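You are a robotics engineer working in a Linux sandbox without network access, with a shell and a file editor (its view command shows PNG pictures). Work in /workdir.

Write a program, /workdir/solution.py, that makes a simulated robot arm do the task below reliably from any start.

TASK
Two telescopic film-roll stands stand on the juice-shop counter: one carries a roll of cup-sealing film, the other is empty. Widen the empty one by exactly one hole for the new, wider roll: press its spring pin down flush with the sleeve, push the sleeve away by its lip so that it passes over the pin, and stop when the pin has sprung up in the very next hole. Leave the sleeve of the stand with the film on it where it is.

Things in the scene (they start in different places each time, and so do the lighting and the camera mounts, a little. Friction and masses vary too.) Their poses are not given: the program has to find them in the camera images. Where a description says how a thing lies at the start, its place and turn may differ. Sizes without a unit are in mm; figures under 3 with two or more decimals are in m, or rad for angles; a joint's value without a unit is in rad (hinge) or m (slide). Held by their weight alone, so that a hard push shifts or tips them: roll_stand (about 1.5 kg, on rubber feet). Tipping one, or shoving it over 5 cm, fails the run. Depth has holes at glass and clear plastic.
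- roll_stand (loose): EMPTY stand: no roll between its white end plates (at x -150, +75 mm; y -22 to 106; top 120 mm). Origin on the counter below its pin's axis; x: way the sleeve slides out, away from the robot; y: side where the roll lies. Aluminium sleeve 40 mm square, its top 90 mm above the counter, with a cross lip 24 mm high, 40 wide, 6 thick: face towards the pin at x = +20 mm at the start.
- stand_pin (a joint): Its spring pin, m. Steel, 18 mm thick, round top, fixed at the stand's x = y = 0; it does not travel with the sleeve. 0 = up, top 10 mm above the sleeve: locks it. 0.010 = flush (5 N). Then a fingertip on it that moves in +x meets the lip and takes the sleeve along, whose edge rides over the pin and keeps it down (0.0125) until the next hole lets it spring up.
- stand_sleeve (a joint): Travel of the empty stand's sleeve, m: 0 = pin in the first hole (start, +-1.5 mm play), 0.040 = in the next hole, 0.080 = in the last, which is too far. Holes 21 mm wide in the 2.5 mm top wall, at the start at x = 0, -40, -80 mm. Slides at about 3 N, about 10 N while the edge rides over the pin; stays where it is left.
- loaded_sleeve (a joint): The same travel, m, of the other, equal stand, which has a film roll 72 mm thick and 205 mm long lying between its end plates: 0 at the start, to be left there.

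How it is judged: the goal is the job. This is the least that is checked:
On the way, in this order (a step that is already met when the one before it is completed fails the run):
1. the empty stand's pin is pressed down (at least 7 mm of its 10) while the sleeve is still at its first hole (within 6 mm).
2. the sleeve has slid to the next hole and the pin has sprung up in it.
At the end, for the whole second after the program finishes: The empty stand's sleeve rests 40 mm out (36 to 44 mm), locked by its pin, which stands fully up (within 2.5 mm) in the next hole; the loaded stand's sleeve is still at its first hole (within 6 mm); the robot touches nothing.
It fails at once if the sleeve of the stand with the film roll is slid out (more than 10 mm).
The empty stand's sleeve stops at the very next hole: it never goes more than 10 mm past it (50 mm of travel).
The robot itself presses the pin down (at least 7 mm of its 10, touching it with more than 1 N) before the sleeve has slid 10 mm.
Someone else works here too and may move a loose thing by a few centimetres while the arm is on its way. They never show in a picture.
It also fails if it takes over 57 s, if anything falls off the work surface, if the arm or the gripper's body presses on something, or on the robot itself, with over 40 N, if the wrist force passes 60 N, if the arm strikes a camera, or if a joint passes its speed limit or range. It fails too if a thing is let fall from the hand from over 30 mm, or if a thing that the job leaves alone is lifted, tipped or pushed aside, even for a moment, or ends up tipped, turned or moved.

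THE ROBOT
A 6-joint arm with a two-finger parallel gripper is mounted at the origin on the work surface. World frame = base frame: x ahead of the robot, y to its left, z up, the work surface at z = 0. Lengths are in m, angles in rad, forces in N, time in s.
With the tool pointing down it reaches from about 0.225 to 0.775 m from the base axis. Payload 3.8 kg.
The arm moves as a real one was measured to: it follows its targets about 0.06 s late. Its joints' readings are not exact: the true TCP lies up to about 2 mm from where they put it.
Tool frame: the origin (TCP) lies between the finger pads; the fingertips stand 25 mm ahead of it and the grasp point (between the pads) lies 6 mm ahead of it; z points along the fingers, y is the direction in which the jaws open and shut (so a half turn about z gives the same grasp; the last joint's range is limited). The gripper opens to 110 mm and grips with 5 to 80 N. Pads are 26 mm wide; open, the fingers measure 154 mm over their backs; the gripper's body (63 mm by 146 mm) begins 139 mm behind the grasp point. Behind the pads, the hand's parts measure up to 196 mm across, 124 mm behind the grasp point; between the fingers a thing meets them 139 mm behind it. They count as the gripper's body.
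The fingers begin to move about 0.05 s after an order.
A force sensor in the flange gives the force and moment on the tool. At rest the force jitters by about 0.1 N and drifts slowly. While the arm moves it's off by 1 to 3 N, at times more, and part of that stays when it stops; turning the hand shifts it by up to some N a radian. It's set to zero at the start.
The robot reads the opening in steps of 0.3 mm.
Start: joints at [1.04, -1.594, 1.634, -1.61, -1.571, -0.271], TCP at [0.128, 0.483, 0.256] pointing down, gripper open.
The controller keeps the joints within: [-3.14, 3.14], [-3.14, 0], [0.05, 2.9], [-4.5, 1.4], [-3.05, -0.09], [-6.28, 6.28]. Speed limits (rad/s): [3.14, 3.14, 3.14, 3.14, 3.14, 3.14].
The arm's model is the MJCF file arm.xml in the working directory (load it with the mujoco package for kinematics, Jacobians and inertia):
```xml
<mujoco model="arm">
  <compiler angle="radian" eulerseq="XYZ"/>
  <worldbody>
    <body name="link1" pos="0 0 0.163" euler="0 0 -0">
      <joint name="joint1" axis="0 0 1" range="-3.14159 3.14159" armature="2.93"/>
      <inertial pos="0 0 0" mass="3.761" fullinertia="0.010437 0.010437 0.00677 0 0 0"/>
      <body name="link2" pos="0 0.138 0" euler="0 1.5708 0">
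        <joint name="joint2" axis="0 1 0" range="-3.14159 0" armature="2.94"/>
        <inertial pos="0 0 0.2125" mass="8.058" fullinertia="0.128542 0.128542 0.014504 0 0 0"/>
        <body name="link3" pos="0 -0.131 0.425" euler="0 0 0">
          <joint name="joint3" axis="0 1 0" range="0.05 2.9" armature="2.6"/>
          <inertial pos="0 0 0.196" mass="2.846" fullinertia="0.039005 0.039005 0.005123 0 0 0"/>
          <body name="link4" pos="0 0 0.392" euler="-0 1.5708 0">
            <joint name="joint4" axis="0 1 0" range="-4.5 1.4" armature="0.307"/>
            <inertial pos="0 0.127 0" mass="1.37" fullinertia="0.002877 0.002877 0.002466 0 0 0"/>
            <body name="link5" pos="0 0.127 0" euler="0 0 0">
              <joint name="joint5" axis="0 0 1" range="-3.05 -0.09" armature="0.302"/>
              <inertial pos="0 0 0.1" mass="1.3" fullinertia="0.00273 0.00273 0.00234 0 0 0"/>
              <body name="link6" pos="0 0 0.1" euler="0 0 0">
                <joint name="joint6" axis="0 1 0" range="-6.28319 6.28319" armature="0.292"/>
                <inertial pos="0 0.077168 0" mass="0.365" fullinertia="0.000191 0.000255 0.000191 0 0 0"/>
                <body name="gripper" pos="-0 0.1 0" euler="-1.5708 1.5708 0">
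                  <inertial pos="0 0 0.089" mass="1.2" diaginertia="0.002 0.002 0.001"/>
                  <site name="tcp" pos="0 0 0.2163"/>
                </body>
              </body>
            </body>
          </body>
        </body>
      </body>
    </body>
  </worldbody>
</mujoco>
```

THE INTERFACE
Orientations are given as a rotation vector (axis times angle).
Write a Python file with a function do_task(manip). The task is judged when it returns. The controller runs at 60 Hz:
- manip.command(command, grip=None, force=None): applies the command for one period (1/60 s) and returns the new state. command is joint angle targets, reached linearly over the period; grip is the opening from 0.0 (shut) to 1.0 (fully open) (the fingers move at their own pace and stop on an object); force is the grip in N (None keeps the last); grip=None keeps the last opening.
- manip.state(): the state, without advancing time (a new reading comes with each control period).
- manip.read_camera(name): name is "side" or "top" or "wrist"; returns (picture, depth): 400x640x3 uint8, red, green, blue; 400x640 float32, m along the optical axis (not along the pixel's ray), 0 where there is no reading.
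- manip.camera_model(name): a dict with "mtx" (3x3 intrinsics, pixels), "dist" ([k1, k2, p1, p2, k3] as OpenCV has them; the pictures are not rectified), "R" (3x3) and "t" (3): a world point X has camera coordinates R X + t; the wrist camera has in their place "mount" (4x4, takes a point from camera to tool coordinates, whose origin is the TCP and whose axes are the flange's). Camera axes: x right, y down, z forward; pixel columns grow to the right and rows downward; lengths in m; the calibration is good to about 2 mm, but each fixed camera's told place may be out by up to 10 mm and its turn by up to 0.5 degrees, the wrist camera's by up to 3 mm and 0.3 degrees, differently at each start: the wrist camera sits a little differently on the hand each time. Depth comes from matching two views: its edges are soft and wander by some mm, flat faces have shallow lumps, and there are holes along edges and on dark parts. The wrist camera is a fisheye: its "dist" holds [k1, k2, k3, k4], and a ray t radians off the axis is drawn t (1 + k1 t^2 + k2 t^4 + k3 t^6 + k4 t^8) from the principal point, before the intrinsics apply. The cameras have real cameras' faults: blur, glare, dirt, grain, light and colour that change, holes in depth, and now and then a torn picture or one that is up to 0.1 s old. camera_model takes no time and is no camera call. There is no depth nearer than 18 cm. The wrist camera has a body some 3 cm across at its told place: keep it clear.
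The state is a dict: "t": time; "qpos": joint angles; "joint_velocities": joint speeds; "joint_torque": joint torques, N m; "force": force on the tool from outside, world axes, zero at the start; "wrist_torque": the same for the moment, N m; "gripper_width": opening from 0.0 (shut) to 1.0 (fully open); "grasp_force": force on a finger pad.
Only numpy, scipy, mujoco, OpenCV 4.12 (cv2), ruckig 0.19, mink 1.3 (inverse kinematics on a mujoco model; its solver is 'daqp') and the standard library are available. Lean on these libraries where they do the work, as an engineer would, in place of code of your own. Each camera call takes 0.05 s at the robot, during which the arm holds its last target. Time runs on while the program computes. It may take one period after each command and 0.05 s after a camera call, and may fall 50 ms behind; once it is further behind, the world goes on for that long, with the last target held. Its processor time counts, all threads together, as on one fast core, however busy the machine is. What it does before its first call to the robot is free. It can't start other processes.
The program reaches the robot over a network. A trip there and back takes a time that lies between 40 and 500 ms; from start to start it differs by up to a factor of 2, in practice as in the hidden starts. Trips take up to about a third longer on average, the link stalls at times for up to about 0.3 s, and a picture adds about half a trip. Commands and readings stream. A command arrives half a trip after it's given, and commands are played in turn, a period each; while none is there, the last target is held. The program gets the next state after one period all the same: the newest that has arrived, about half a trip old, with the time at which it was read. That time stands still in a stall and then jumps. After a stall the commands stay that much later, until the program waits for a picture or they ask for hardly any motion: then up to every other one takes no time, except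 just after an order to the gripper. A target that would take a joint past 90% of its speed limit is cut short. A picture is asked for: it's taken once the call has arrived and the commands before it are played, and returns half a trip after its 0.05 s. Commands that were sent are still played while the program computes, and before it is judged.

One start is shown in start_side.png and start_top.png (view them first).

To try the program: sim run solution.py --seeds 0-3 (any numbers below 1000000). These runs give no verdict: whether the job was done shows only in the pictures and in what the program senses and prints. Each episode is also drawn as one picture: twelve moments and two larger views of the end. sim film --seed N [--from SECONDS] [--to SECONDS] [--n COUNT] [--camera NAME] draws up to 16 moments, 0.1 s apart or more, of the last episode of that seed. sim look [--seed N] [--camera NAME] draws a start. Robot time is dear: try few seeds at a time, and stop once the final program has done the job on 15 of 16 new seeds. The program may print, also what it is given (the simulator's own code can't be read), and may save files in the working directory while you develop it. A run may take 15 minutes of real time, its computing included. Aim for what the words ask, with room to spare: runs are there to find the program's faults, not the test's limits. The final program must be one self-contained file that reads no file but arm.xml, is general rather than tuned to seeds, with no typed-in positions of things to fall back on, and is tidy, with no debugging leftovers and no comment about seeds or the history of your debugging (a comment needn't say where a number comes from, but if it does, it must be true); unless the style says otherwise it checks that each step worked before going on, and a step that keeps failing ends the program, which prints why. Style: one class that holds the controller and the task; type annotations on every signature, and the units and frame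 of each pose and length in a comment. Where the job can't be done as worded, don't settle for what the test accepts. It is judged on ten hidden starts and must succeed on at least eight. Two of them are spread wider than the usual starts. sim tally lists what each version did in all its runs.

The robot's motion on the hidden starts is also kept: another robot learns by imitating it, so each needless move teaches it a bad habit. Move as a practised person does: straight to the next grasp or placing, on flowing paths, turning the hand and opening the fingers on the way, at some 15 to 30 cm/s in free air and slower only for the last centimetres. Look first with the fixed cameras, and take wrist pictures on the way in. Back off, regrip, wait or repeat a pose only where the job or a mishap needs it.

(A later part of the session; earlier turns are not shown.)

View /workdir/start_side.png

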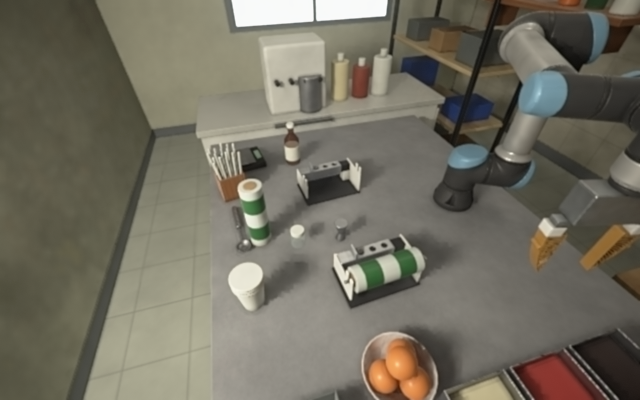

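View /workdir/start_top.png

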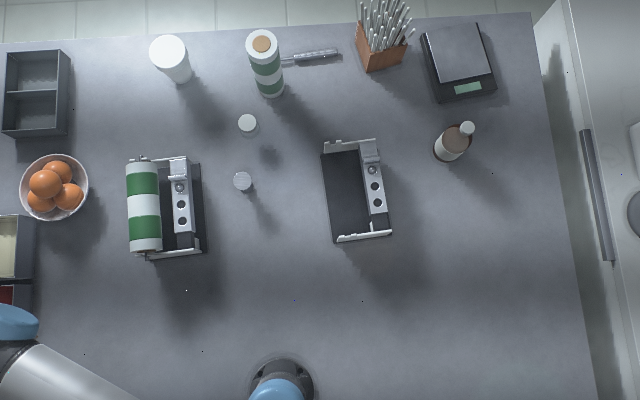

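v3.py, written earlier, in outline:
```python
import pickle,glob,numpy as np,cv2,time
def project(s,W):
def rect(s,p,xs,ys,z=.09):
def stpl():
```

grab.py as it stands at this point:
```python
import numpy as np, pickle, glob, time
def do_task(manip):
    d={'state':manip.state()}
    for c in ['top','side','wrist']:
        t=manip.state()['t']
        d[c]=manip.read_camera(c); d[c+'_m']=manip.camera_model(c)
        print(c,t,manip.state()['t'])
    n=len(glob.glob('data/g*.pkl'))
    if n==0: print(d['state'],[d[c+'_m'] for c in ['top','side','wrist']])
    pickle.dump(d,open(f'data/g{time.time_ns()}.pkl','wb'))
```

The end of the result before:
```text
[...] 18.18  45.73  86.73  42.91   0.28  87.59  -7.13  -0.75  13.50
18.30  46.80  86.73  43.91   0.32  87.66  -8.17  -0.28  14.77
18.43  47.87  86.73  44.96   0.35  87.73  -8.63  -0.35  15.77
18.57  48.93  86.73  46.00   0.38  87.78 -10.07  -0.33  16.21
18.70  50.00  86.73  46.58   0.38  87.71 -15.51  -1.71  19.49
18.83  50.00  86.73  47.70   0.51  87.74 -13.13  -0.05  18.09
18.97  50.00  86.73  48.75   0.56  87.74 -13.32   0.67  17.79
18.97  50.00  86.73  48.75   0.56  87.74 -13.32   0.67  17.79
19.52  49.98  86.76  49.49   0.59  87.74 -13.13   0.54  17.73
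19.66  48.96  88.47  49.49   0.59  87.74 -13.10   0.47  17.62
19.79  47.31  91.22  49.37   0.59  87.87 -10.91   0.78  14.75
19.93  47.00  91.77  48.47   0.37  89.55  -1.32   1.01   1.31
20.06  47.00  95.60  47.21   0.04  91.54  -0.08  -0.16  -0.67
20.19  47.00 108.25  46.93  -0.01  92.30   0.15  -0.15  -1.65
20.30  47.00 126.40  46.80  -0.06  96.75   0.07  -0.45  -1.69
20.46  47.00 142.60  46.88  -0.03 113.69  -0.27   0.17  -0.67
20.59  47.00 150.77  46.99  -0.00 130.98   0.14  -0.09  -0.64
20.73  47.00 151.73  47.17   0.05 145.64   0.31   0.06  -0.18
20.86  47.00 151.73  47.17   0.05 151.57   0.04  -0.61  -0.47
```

```bash
cd /workdir; cat > v4.py <<'E'
from v3 import *
o=[]
for f in sorted(glob.glob('data/c*.pkl')):
    D=pickle.load(open(f,'rb')); q=D['q']; row=[]
    for s in D['S']:
        im=rect(s,q,np.arange(-170,70,.4)*1e-3,np.arange(-50,50,.4)*1e-3)[0][...,::-1].copy()
        for x in(40,0,-40,-80): cv2.circle(im,(int((x+170)/.4),125),26,(0,0,255))
        row.append(im)
    o.append(np.hstack(row))
cv2.imwrite('m.png',np.vstack(o))
E
python v4.py
```

View /workdir/m.png

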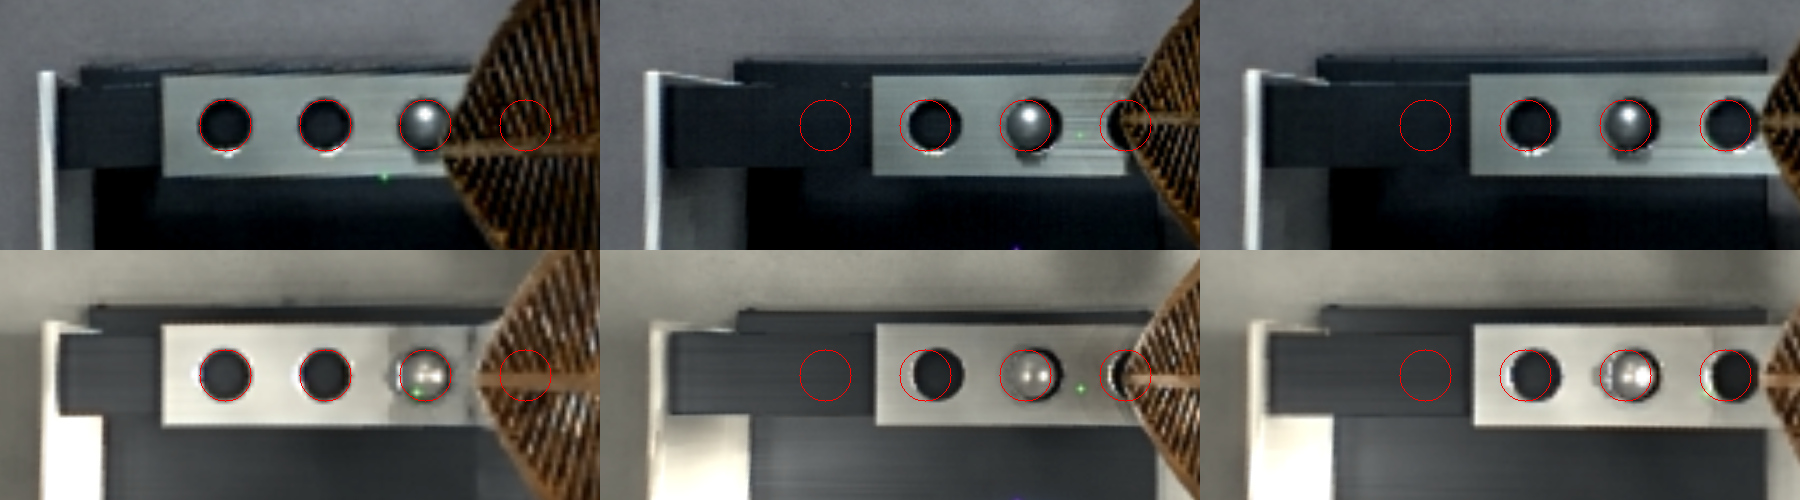

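```bash
cd /workdir; cat > v5.py <<'E'
from v3 import *
np.set_printoptions(linewidth=200,precision=1,suppress=True)
o=[]
for f in sorted(glob.glob('data/w*.pkl'))+sorted(glob.glob('data/c*.pkl')):
    D=pickle.load(open(f,'rb')); row=[]
    for s in D['S'][:3]:
        # finger's side face, tool frame
        y,z=np.meshgrid(np.arange(-25,25,.2)*1e-3,np.arange(-25,50,.4)[::-1]*1e-3)
        u,v,_=project(s,np.stack([0*y-.013,y,z],-1)@s['R'].T+s['p'])
        im=s['im'][195:235,297:347].astype(np.float32)
        c=(im[...,0]-im[...,2])/(im.sum(-1)+60)
        B=lambda a:cv2.resize(a,None,fx=6,fy=6,interpolation=cv2.INTER_NEAREST)
        row+= [B(((im[...,::-1]/255)**.7*255).astype(np.uint8)),B(cv2.applyColorMap(np.clip((c+.1)*600,0,255).astype(np.uint8),cv2.COLORMAP_TURBO))]
        if 'q' in D:
            im,z,d=rect(s,D['q'],np.arange(-90,30,3)*1e-3,np.arange(-3,4)*1e-3); h=np.where(z>0,d-z,np.nan); print(np.nanmedian(h,0)*1e3)
    o.append(np.hstack(row))
cv2.imwrite('m.png',np.vstack(o))
E
python v5.py
```

View /workdir/m.png

```text
[ -2.   -3.3  -2.6  -3.2  -3.7  -2.6  -3.3  -1.2  -0.5   0.5  -0.3  -1.   -1.   -1.3  -1.8  -2.9  -4.1  -3.2  -3.3  -2.9  -0.8  -0.8   0.5  -1.   -0.1   0.4  -0.6   2.3   6.5   9.6  10.    9.8   nan
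  95.1  99.9 105.6 112.4 114.9 125.8 134.2]
[-2.8 -4.  -2.9 -2.6 -3.3 -2.9 -3.3 -2.7 -3.  -3.5 -0.7 -0.5 -1.1 -0.5 -0.1 -2.8 -3.5 -3.8 -2.3 -3.1 -3.5 -3.  -0.3 -0.6 -0.8 -1.4 -0.7 -0.   5.1  7.2  9.1  9.9  9.1  6.9 -1.3 -1.1  0.   1.1 -0.2
 -0.3]
[-3.7 -2.9 -2.8 -3.  -2.5 -3.3 -3.4 -2.7 -3.5 -1.5 -1.6 -0.5 -0.6  0.9 -1.5 -3.1 -3.1 -3.3 -4.1 -4.9 -3.4 -0.3 -0.5 -0.3  0.5 -0.6 -1.  -1.   5.8  7.7  8.4  9.3  7.5  4.7 -1.8  0.1  0.1  0.3 -0.2
 -0.3]
[ -1.9  -2.2  -2.   -2.1  -3.   -2.7  -3.3   0.4   1.4   0.   -0.5   0.2   0.8  -0.2  -2.8   nan   nan   nan   nan   nan   nan   nan   nan   2.2  -0.7  -1.3   0.1   4.1   5.9   7.2   8.9  10.    9.3
  -0.6   0.5   1.    2.8  87.6  93.7 102.5]
[-2.6 -2.2 -2.6 -2.3 -2.3 -3.1 -2.3 -2.6 -2.6 -3.1 -1.9 -0.2 -0.1  0.  -0.9 -0.8 -2.9 -2.7 -2.7 -2.9 -2.9 -2.7 -1.6 -0.7  0.1  0.2  0.3 -0.2  0.1  8.3  8.8  9.4  9.6  7.1  0.5 -2.1 -1.4 -0.6 -0.8
 -0.4]
[-3.6 -2.6 -3.4 -3.2 -2.2 -2.4 -2.2 -2.1 -4.1 -2.1  0.4  0.4  0.  -0.9 -0.  -3.2 -2.8 -2.7 -2.5 -2.6 -2.4 -2.6 -0.2 -0.6 -0.5  1.   0.7  0.   2.3  5.8  8.1  8.8  9.3  6.   2.  -0.5  0.1  0.5 -1.
 -0.4]
/workdir/v5.py:15: RuntimeWarning: All-NaN slice encountered
  im,z,d=rect(s,D['q'],np.arange(-90,30,3)*1e-3,np.arange(-3,4)*1e-3); h=np.where(z>0,d-z,np.nan); print(np.nanmedian(h,0)*1e3)
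```

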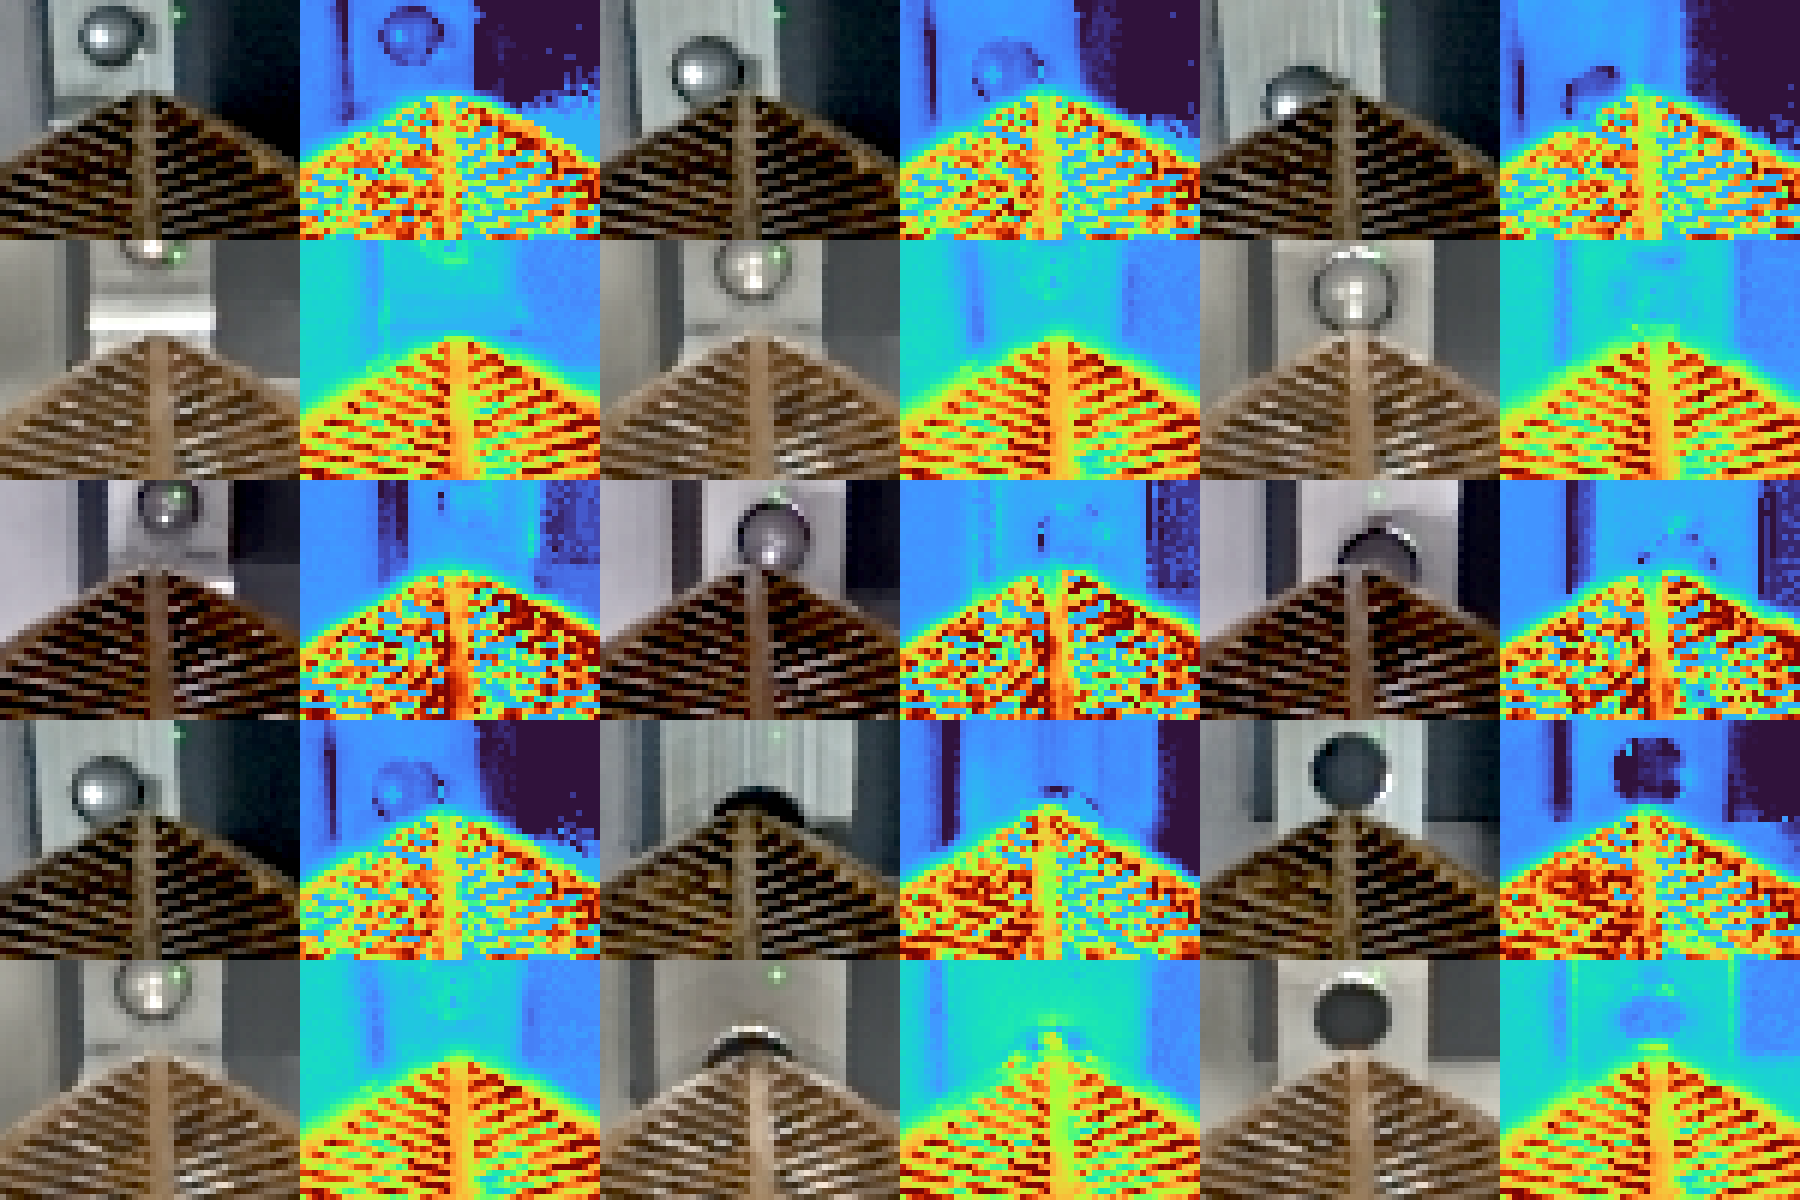

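```bash
cd /workdir; cat > solution.py <<'E'
"""Widen the empty film-roll stand by one hole.

The shut fingers form a blade. Laid along the sleeve it bridges the hole, holds the pin flush and
pushes the lip. The top camera picks the empty stand, the wrist camera places its sleeve and checks
the result, and the force sensor gives the pin's height and tells when the pin has sprung up.

Lengths are in m, angles in rad, forces in N, times in s. Frames:
  world   the robot's base: z up, the counter at z = 0.
  tool    origin at the TCP, z along the fingers.
  sleeve  origin on the counter below the sleeve's first hole, x the way it slides out, z up.
A "place" is the world (x, y, yaw) of a sleeve frame. A "pose" is the world (x, y, z, yaw) of the
middle of the fingertips, the hand pointing down and yaw being the heading of the tool's x axis.
"""
from __future__ import annotations

from typing import Any, Callable

import cv2
import mujoco
import numpy as np
from ruckig import InputParameter, OutputParameter, Result, Ruckig
from scipy.interpolate import BPoly
from scipy.spatial.transform import Rotation

PERIOD = 1 / 60  # s

# The stand: m, sleeve frame.
SLEEVE_TOP = 0.090
SLEEVE_HALF_WIDTH = 0.020
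SLEEVE_TAIL = -0.105  # x of the sleeve's end nearest the robot
HOLE_PITCH = 0.040
HOLE_RADIUS = 0.0105
LIP_FACE = 0.020  # x
PIN_HEIGHT = 0.010  # above the sleeve

# The hand: m, tool frame.
TIP_AHEAD = 0.025  # z of the fingertips
BLADE_HALF_LENGTH = 0.013  # along x

# Fingertip heights (m, world) and x positions (m, sleeve frame).
TRAVEL_HEIGHT = 0.23
LOOK_HEIGHT = 0.145
PRESS_X = 0.002
LIP_X = LIP_FACE - BLADE_HALF_LENGTH  # here the blade meets the lip

# Speeds, m/s, and the share of the joints' 3.14 rad/s that free moves may use, rad/s.
FREE_SPEED = 0.28
NEAR_SPEED = 0.10
PRESS_SPEED = 0.014
PUSH_SPEED = 0.028
JOINT_SPEED = 2.3

# The top camera's height map: m, world.
MAP_CORNER = np.array([0.15, -0.60])
MAP_CELL = 0.005
MAP_SHAPE = (150, 230)

MM = 0.001  # m; also the pixel size of the rectified wrist pictures
ATTEMPTS = 3


class StepFailed(Exception):
    """A step did not work; the message says why."""


class StandWidener:
    """The arm's controller and the task."""

    def __init__(self, manip: Any) -> None:
        cv2.setNumThreads(1)
        self.manip = manip
        self.model = mujoco.MjModel.from_xml_path("arm.xml")
        self.data = mujoco.MjData(self.model)
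        self.stand_yaws = np.radians(np.arange(-72, 73, 4))  # rad, world
        self.stand_templates = [self.stand_template(yaw) for yaw in self.stand_yaws]
        self.sleeve_template = self.draw_sleeve()
        self.wrist = manip.camera_model("wrist")
        self.state = manip.state()
        self.joints = np.array(self.state["qpos"])  # rad, last target
        self.pose = self.pose_of(self.joints)  # last target
        self.trace: list[np.ndarray] = []  # measured fingertip position (m) and force (N), world
        self.camera_shift: np.ndarray | None = None  # m, tool: true minus told camera position

    # ------------------------------------------------------------------ kinematics

    def tool_frame(self, joints: np.ndarray) -> tuple[np.ndarray, np.ndarray]:
        """The TCP's position (m) and rotation matrix in the world, for joint angles in rad."""
        self.data.qpos[:] = joints
        mujoco.mj_kinematics(self.model, self.data)
        return self.data.site_xpos[0].copy(), self.data.site_xmat[0].reshape(3, 3).copy()

    def pose_of(self, joints: np.ndarray) -> np.ndarray:
        """The pose (m, rad, world) for joint angles in rad."""
        tcp, axes = self.tool_frame(joints)
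        return np.r_[tcp + TIP_AHEAD * axes[:, 2], np.arctan2(axes[1, 0], axes[0, 0])]

    def joints_for(self, pose: np.ndarray, guess: np.ndarray) -> np.ndarray:
        """Joint angles (rad) near `guess` for a pose (m, rad, world), by Newton steps."""
        wanted = Rotation.from_euler("xz", [np.pi, pose[3]]).as_matrix()
        joints, jacobian = guess.copy(), np.zeros((6, 6))
        for _ in range(10):
            tcp, axes = self.tool_frame(joints)
            error = np.r_[pose[:3] + [0, 0, TIP_AHEAD] - tcp,
                          Rotation.from_matrix(wanted @ axes.T).as_rotvec()]
            if np.abs(error).max() < 1e-6:
                return joints
            mujoco.mj_comPos(self.model, self.data)
            mujoco.mj_jacSite(self.model, self.data, jacobian[:3], jacobian[3:], 0)
            joints += np.linalg.solve(jacobian, error)
        raise StepFailed(f"the arm cannot reach {pose.round(3)}")

    @staticmethod
    def shifted(place: np.ndarray, x: float, y: float = 0.0, turn: float = 0.0) -> np.ndarray:
        """A place (m, rad, world) moved by x, y (m, its own frame) and turned (rad)."""
        cos, sin = np.cos(place[2]), np.sin(place[2])
        return place + [cos * x - sin * y, sin * x + cos * y, turn]

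    @staticmethod
    def heading(place: np.ndarray) -> np.ndarray:
        """The unit vector (world) along which the sleeve at a place (m, rad, world) slides out."""
        return np.array([np.cos(place[2]), np.sin(place[2]), 0.0])

    def pose_over(self, place: np.ndarray, x: float, height: float) -> np.ndarray:
        """The pose (world) with the blade along the sleeve, at x (m, sleeve) and a height (m)."""
        return np.insert(self.shifted(place, x), 2, height)

    # ------------------------------------------------------------------ motion

    def command(self, pose: np.ndarray) -> None:
        """Send a pose (m, rad, world) for one period, fingers shut, and record the reading."""
        self.joints = self.joints_for(pose, self.joints)
        self.pose = pose
        last_time = self.state["t"]
        self.state = self.manip.command(self.joints, grip=0.0, force=40.0)
        if self.state["t"] > last_time or not self.trace:
            self.trace.append(np.r_[self.pose_of(self.state["qpos"])[:3], self.state["force"]])

    def settle(self, watch: Callable[[], None] | None = None) -> None:
        """Hold until the delayed readings show the arm at rest at its target."""
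        for _ in range(120):
            self.command(self.pose)
            if watch:
                watch()
            near = np.linalg.norm(self.trace[-1][:3] - self.pose[:3]) < 1.5 * MM
            if near and np.abs(self.state["joint_velocities"]).max() < 0.006:
                return

    def profile(self, length: float, speed: float, acceleration: float,
                start_speed: float = 0.0, end_speed: float = 0.0) -> tuple[Ruckig, InputParameter]:
        """A jerk-limited law for covering a length (m) within a speed (m/s) and acceleration."""
        law = InputParameter(1)
        law.current_position, law.current_velocity = [0.0], [start_speed]
        law.target_position, law.target_velocity = [length], [end_speed]
        law.max_velocity, law.max_acceleration = [speed], [acceleration]
        law.max_jerk = [8 * acceleration]
        return Ruckig(1, PERIOD), law

    def glide(self, controls: list[np.ndarray], speed: float, end_speed: float = 0.0) -> None:
        """Follow the Bezier curve from the present pose by control poses (m, rad, world)."""
        points = BPoly(np.array([self.pose, *controls])[:, None], [0, 1])(np.linspace(0, 1, 400))
        steps = np.linalg.norm(np.diff(points, axis=0) * [1, 1, 1, 0.05], axis=1)
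        distance = np.r_[0, np.cumsum(steps)]
        joints = self.joints
        for first, last in zip(range(0, 399, 21), range(21, 400, 21)):
            previous, joints = joints, self.joints_for(points[last], joints)
            turn = max(np.abs(joints - previous).max(), 1e-9)
            speed = min(speed, JOINT_SPEED * (distance[last] - distance[first]) / turn)
        generator, law = self.profile(distance[-1], speed, 0.5, end_speed=end_speed)
        output, result = OutputParameter(1), Result.Working
        while result == Result.Working:
            result = generator.update(law, output)
            output.pass_to_input(law)
            self.command(np.array([np.interp(output.new_position[0], distance, axis)
                                   for axis in points.T]))

    def stroke(self, direction: np.ndarray, length: Callable[[], float], speed: float,
               start_speed: float = 0.0) -> None:
        """Move along a unit vector (world) by a length (m) that is asked anew each period."""
        start = self.pose
        generator, law = self.profile(length(), speed, 0.15, start_speed)
        output, result = OutputParameter(1), Result.Working
        while result == Result.Working:
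            law.target_position = [length()]
            result = generator.update(law, output)
            output.pass_to_input(law)
            self.command(start + np.r_[direction, 0] * output.new_position[0])

    # ------------------------------------------------------------------ top camera

    @staticmethod
    def stand_template(yaw: float) -> np.ndarray:
        """Height-map weights for an empty stand turned by yaw (rad), centred on its pin."""
        grid = np.arange(-40, 41) * MAP_CELL
        ahead, left = np.meshgrid(grid, grid, indexing="ij")
        x = ahead * np.cos(yaw) + left * np.sin(yaw)
        y = left * np.cos(yaw) - ahead * np.sin(yaw)

        def box(x_min: float, x_max: float, y_min: float, y_max: float) -> np.ndarray:
            """The cells within a rectangle (m, sleeve frame)."""
            return (x > x_min) & (x < x_max) & (y > y_min) & (y < y_max)

        bar = box(-0.150, 0.075, -0.018, 0.018)
        plates = box(-0.156, -0.144, 0.020, 0.106) | box(0.069, 0.081, 0.020, 0.106)
        roll_bay = box(-0.135, 0.060, 0.030, 0.100)
        outside = box(-0.180, 0.105, -0.050, 0.110) & ~box(-0.160, 0.085, -0.026, 0.2)
        parts = ((bar, 1.0), (plates, 0.5), (roll_bay, -1.0), (outside, -1.0))
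        return sum(weight * part / part.sum() for part, weight in parts).astype(np.float32)

    def height_map(self) -> np.ndarray:
        """Heights above the counter (m) from the top camera; rows along world x, columns y."""
        _, depth = self.manip.read_camera("top")
        camera = self.manip.camera_model("top")
        rows, columns = np.nonzero(depth > 0)
        pixels = np.c_[columns, rows].astype(np.float32)[:, None]
        rays = cv2.undistortPoints(pixels, camera["mtx"], camera["dist"])[:, 0]
        points = np.c_[rays, np.ones(len(rays))] * depth[rows, columns, None]
        points = (points - camera["t"]) @ camera["R"]
        cells = np.floor((points[:, :2] - MAP_CORNER) / MAP_CELL).astype(int)
        inside = ((cells >= 0) & (cells < MAP_SHAPE)).all(axis=1)
        points, cells = points[inside], cells[inside]
        counter = np.median(points[np.abs(points[:, 2]) < 0.04, 2])
        heights = np.zeros(MAP_SHAPE, np.float32)
        np.maximum.at(heights, (cells[:, 0], cells[:, 1]), points[:, 2] - counter)
        return heights

    def find_empty_stand(self) -> np.ndarray:
        """The rough place (m, rad, world) of the sleeve of the stand without a roll."""
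        for _ in range(ATTEMPTS):
            raised = (self.height_map() > 0.06).astype(np.float32)
            scores = np.array([cv2.filter2D(raised, -1, template, borderType=cv2.BORDER_CONSTANT)
                               for template in self.stand_templates])
            turn, *cell = np.unravel_index(scores.argmax(), scores.shape)
            if scores.max() > 0.95:
                return np.r_[MAP_CORNER + (np.array(cell) + 0.5) * MAP_CELL, self.stand_yaws[turn]]
        raise StepFailed("the top camera shows no empty stand")

    # ------------------------------------------------------------------ wrist camera

    def project(self, points: np.ndarray) -> tuple[np.ndarray, np.ndarray]:
        """Wrist-picture pixels (column, row) and depths (m) of points (m, tool frame)."""
        mount = self.wrist["mount"]
        shift = 0.0 if self.camera_shift is None else self.camera_shift
        local = (points - mount[:3, 3] - shift) @ mount[:3, :3]
        rays = (local[..., :2] / local[..., 2:]).reshape(-1, 1, 2)
        pixels = cv2.fisheye.distortPoints(rays, self.wrist["mtx"], self.wrist["dist"])
        return pixels.reshape(*points.shape[:-1], 2).astype(np.float32), local[..., 2]

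    def calibrate_on_fingertip(self, picture: np.ndarray) -> None:
        """Correct the camera's told position by where the orange wedge of the fingers appears."""
        x, y = np.meshgrid(np.arange(-56, 73) * MM / 4, np.arange(-88, 89) * MM / 4, indexing="ij")
        pixels, _ = self.project(np.dstack([x - BLADE_HALF_LENGTH, y, np.full_like(x, TIP_AHEAD)]))
        colour = picture.astype(np.float32)
        orange = (colour[..., 0] - colour[..., 2]) / (colour.sum(axis=2) + 60)
        patch = cv2.remap(orange, pixels, None, cv2.INTER_LINEAR)
        background, finger = np.percentile(patch[:32], 70), np.percentile(patch[-32:, 48:-48], 35)
        patch = np.clip(patch, background, finger).astype(np.float32)
        reach = 28  # search range, patch pixels
        wedge = (x > 0.55 * np.abs(y))[reach:-reach, reach:-reach].astype(np.float32)
        scores = cv2.matchTemplate(patch, cv2.GaussianBlur(wedge, (0, 0), 3), cv2.TM_CCOEFF_NORMED)
        _, score, _, (column, row) = cv2.minMaxLoc(scores)
        if score > 0.8:
            self.camera_shift = np.array([reach - row, reach - column, 0]) * MM / 4

    @staticmethod
    def draw_sleeve() -> np.ndarray:
        """The sleeve from above: x from -115 to -16 mm, y from -28 to 28 mm (sleeve frame)."""
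        x, y = np.meshgrid(((np.arange(400) - 1.5) / 4 - 115) * MM,
                           ((np.arange(228) - 1.5) / 4 - 28) * MM)
        metal = (x > SLEEVE_TAIL) & (np.abs(y) < SLEEVE_HALF_WIDTH)
        for hole in (1, 2):
            metal &= np.hypot(x + hole * HOLE_PITCH, y) > HOLE_RADIUS
        small = cv2.resize(metal.astype(np.float32), (100, 57), interpolation=cv2.INTER_AREA)
        return cv2.GaussianBlur(small, (0, 0), 1)

    def rectify(self, image: np.ndarray, place: np.ndarray, x_range: tuple[int, int],
                y_range: tuple[int, int], interpolation: int = cv2.INTER_LINEAR
                ) -> tuple[np.ndarray, np.ndarray]:
        """A wrist image on the plane of the sleeve's top, and that plane's depths (m).

        The ranges are in mm in the frame of the place (m, rad, world); columns run along x.
        """
        x, y = np.meshgrid(np.arange(*x_range) * MM, np.arange(*y_range) * MM)
        cos, sin = np.cos(place[2]), np.sin(place[2])
        points = np.dstack([place[0] + cos * x - sin * y, place[1] + sin * x + cos * y,
                            np.full_like(x, SLEEVE_TOP)])
        tcp, axes = self.tool_frame(self.joints)
        pixels, depths = self.project((points - tcp) @ axes)
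        return cv2.remap(image, pixels, None, interpolation), depths

    def match_sleeve(self, grey: np.ndarray, guess: np.ndarray) -> tuple[np.ndarray, float]:
        """The sleeve's place near a guess (m, rad, world) in a wrist picture, and its score."""
        reach = 70  # mm
        view, _ = self.rectify(grey, guess, (-115 - reach, -15 + reach), (-28 - reach, 29 + reach))
        best, place = -1.0, guess
        for degrees in range(-24, 25, 4):
            turn = cv2.getRotationMatrix2D((115 + reach, 28 + reach), degrees, 1)
            turned = cv2.warpAffine(view, turn, view.shape[::-1], borderMode=cv2.BORDER_REPLICATE)
            scores = cv2.matchTemplate(turned, self.sleeve_template, cv2.TM_CCOEFF_NORMED)
            _, score, _, corner = cv2.minMaxLoc(scores)
            if score > best:
                best = score
                place = self.shifted(guess + [0, 0, np.radians(degrees)],
                                     *(np.array(corner) - reach) * MM)
        view, _ = self.rectify(grey, place, (-125, -5), (-38, 39))
        try:
            score, warp = cv2.findTransformECC(
                self.sleeve_template, view, np.float32([[1, 0, 10], [0, 1, 10]]),
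                cv2.MOTION_EUCLIDEAN, (cv2.TERM_CRITERIA_COUNT | cv2.TERM_CRITERIA_EPS, 30, 1e-4),
                None, 1)
        except cv2.error:
            return place, 0.0
        x, y = (warp @ [115, 28, 1] - [125, 38]) * MM
        return self.shifted(place, x, y, np.arctan2(warp[1, 0], warp[0, 0])), score

    def pin_rise(self, depth: np.ndarray, place: np.ndarray, hole: int) -> float:
        """How far (m) what is in a hole (0 = the first) stands above the sleeve; nan if unseen."""
        centre = self.shifted(place, -hole * HOLE_PITCH)
        seen, plane = self.rectify(depth, centre, (-26, 7), (-14, 15), cv2.INTER_NEAREST)
        rise = np.where(seen > 0, plane - seen, np.nan)
        top, wall = rise[10:19, 24:], rise[:, :11]
        if np.isfinite(top).mean() < 0.3 or np.isfinite(wall).mean() < 0.3:
            return np.nan
        return np.nanpercentile(top, 70) - np.nanmedian(wall)

    def look(self, guess: np.ndarray) -> tuple[np.ndarray, np.ndarray]:
        """The sleeve's place near a guess (m, rad, world), and the wrist depth picture (m)."""
        for _ in range(ATTEMPTS):
            for _ in range(9):  # the arm lags its target, and a picture may be 0.1 s old
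                self.command(self.pose)
            picture, depth = self.manip.read_camera("wrist")
            if self.camera_shift is None:
                self.calibrate_on_fingertip(picture)
            grey = cv2.cvtColor(picture, cv2.COLOR_RGB2GRAY).astype(np.float32)
            place, score = self.match_sleeve(grey, guess)
            if score > 0.6:
                return place, depth
        raise StepFailed("the wrist camera does not show the sleeve")

    # ------------------------------------------------------------------ task

    def approach(self, place: np.ndarray) -> None:
        """Swing over the things on the counter to above the pin at a place (m, rad, world)."""
        goal = self.pose_over(place, PRESS_X, LOOK_HEIGHT)
        over = self.pose_over(place, PRESS_X, TRAVEL_HEIGHT)
        self.glide([(self.pose + over) / 2, over, over, goal], FREE_SPEED)

    def press(self, place: np.ndarray) -> None:
        """Press the pin in the first hole of the sleeve at a place (m, rad, world) flush."""
        top = SLEEVE_TOP + PIN_HEIGHT
        start = self.pose_over(place, PRESS_X, top + 7 * MM)
        self.glide([start + [0, 0, 0.025, 0], start + [0, 0, 0.015, 0], start], NEAR_SPEED, PRESS_SPEED)
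        self.stroke(np.array([0, 0, -1.0]), lambda: start[2] - 0.0895, PRESS_SPEED, PRESS_SPEED)
        self.settle()

    def push(self, place: np.ndarray) -> None:
        self.stroke(self.heading(place), lambda: LIP_X - PRESS_X + HOLE_PITCH + 1.5 * MM, PUSH_SPEED)
        self.settle()

    def run(self) -> None:
        place = self.find_empty_stand()
        self.approach(place)
        place, depth = self.look(place)
        self.press(place)
        self.push(place)
        place = self.shifted(place, HOLE_PITCH)
        self.glide([self.pose + np.r_[-2 * MM * self.heading(place), 0] + [0, 0, 0.005, 0], self.pose_over(place, PRESS_X, LOOK_HEIGHT)], NEAR_SPEED)
        place, depth = self.look(place)
        print(self.pin_rise(depth, place, 1))


def do_task(manip: Any) -> None:
    """Widen the empty stand by one hole, or print why that could not be done."""
    try:
        StandWidener(manip).run()
    except StepFailed as failure:
        print(f"Stopped: {failure}")
E
cat > off.py <<'E'
import pickle,glob,numpy as np,cv2,time
from solution import *
class M:
    def __init__(s,d): s.d=d
    def state(s): return {'qpos':np.array([1.04,-1.594,1.634,-1.61,-1.571,-0.271]),'t':0}
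    def camera_model(s,c): return s.d[c+'_m']
    def read_camera(s,c): return s.d[c]
if __name__=='__main__':
  for f in sorted(glob.glob('data/g*.pkl')):
    w=StandWidener(M(pickle.load(open(f,'rb')))); t=time.process_time(); print(w.find_empty_stand(),time.process_time()-t)
  for f in sorted(glob.glob('data/w*.pkl'))+sorted(glob.glob('data/c*.pkl')):
    D=pickle.load(open(f,'rb'))
    for i,s in enumerate(D['S'][:3]):
        w=StandWidener(M({'wrist_m':s['m']})); w.tool_frame=lambda q:(s['p'],s['R'])
        t=time.process_time(); w.calibrate_on_fingertip(s['im'])
        g=cv2.cvtColor(s['im'],cv2.COLOR_RGB2GRAY).astype(np.float32)
        p,sc=w.match_sleeve(g,D['p']+[.01,.02,.15])
        print(w.camera_shift*1e3,(p*[1e3,1e3,57.3]).round(1),round(sc,3),[round(w.pin_rise(s['z'],p,h)*1e3,1) for h in range(3)],round(time.process_time()-t,3))
E
python off.py
```

```text
[ 0.4175     -0.2075      0.41887902] 0.65761745
[ 0.5425      0.1375     -0.27925268] 0.6392722019999999
[ 0.4025     -0.2125      0.34906585] 0.6793189470000001
[ 0.5475      0.1125     -0.34906585] 0.6199490450000003
[ 0.6425 -0.2275  0.    ] 0.6306369939999996
[ 0.4125     -0.3025     -0.06981317] 0.6527568749999997
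[-0.5  -0.75  0.  ] [ 423.8 -218.7   23.9] 0.94 [np.float64(9.2), np.float64(-2.3), np.float64(-1.6)] 0.082
[-0.75 -0.75  0.  ] [ 423.4 -218.7   24. ] 0.911 [np.float64(10.6), np.float64(-2.5), np.float64(-1.7)] 0.078
[-1.   -0.75  0.  ] [ 423.  -218.7   24. ] 0.892 [np.float64(70.1), np.float64(-2.2), np.float64(-2.5)] 0.071
[-2.75  1.5   0.  ] [536.2 139.9 -14.7] 0.972 [np.float64(9.9), np.float64(-2.8), np.float64(-1.7)] 0.076
[-2.75  1.5   0.  ] [536.  139.8 -14.8] 0.972 [np.float64(10.1), np.float64(-2.0), nan] 0.07
[-2.5   0.75  0.  ] [536.5 140.3 -14.9] 0.965 [np.float64(10.0), np.float64(-2.6), np.float64(-2.1)] 0.071
[0.25 0.5  0.  ] [ 401.9 -203.6   20.9] 0.988 [np.float64(10.1), np.float64(-2.7), np.float64(-1.4)] 0.09
[0.25 1.25 0.  ] [ 402.  -204.1   21. ] 0.985 [np.float64(9.8), np.float64(-3.3), np.float64(-1.8)] 0.063
[0.25 1.5  0.  ] [ 401.8 -204.1   21.2] 0.981 [np.float64(56.5), np.float64(-2.2), np.float64(-1.9)] 0.087
[-0.75 -0.5   0.  ] [ 423.5 -218.9   24. ] 0.911 [np.float64(10.4), np.float64(-2.8), np.float64(-2.2)] 0.089
[-0.25 -1.    0.  ] [ 463.8 -199.8   24.3] 0.855 [np.float64(30.8), np.float64(9.7), np.float64(-2.3)] 0.071
[-1.   -1.25  0.  ] [ 462.3 -200.5   24.5] 0.885 [np.float64(-2.3), np.float64(9.0), np.float64(-2.0)] 0.055
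[-2.75  1.5   0.  ] [536.  139.8 -14.8] 0.972 [np.float64(9.8), nan, np.float64(-1.8)] 0.057
[-2.75  1.25  0.  ] [579.8 128.7 -14.8] 0.811 [np.float64(31.8), np.float64(9.5), np.float64(-2.3)] 0.06
[-2.5   1.25  0.  ] [579.3 129.2 -14.5] 0.908 [np.float64(-2.4), np.float64(9.3), np.float64(-1.6)] 0.069
```

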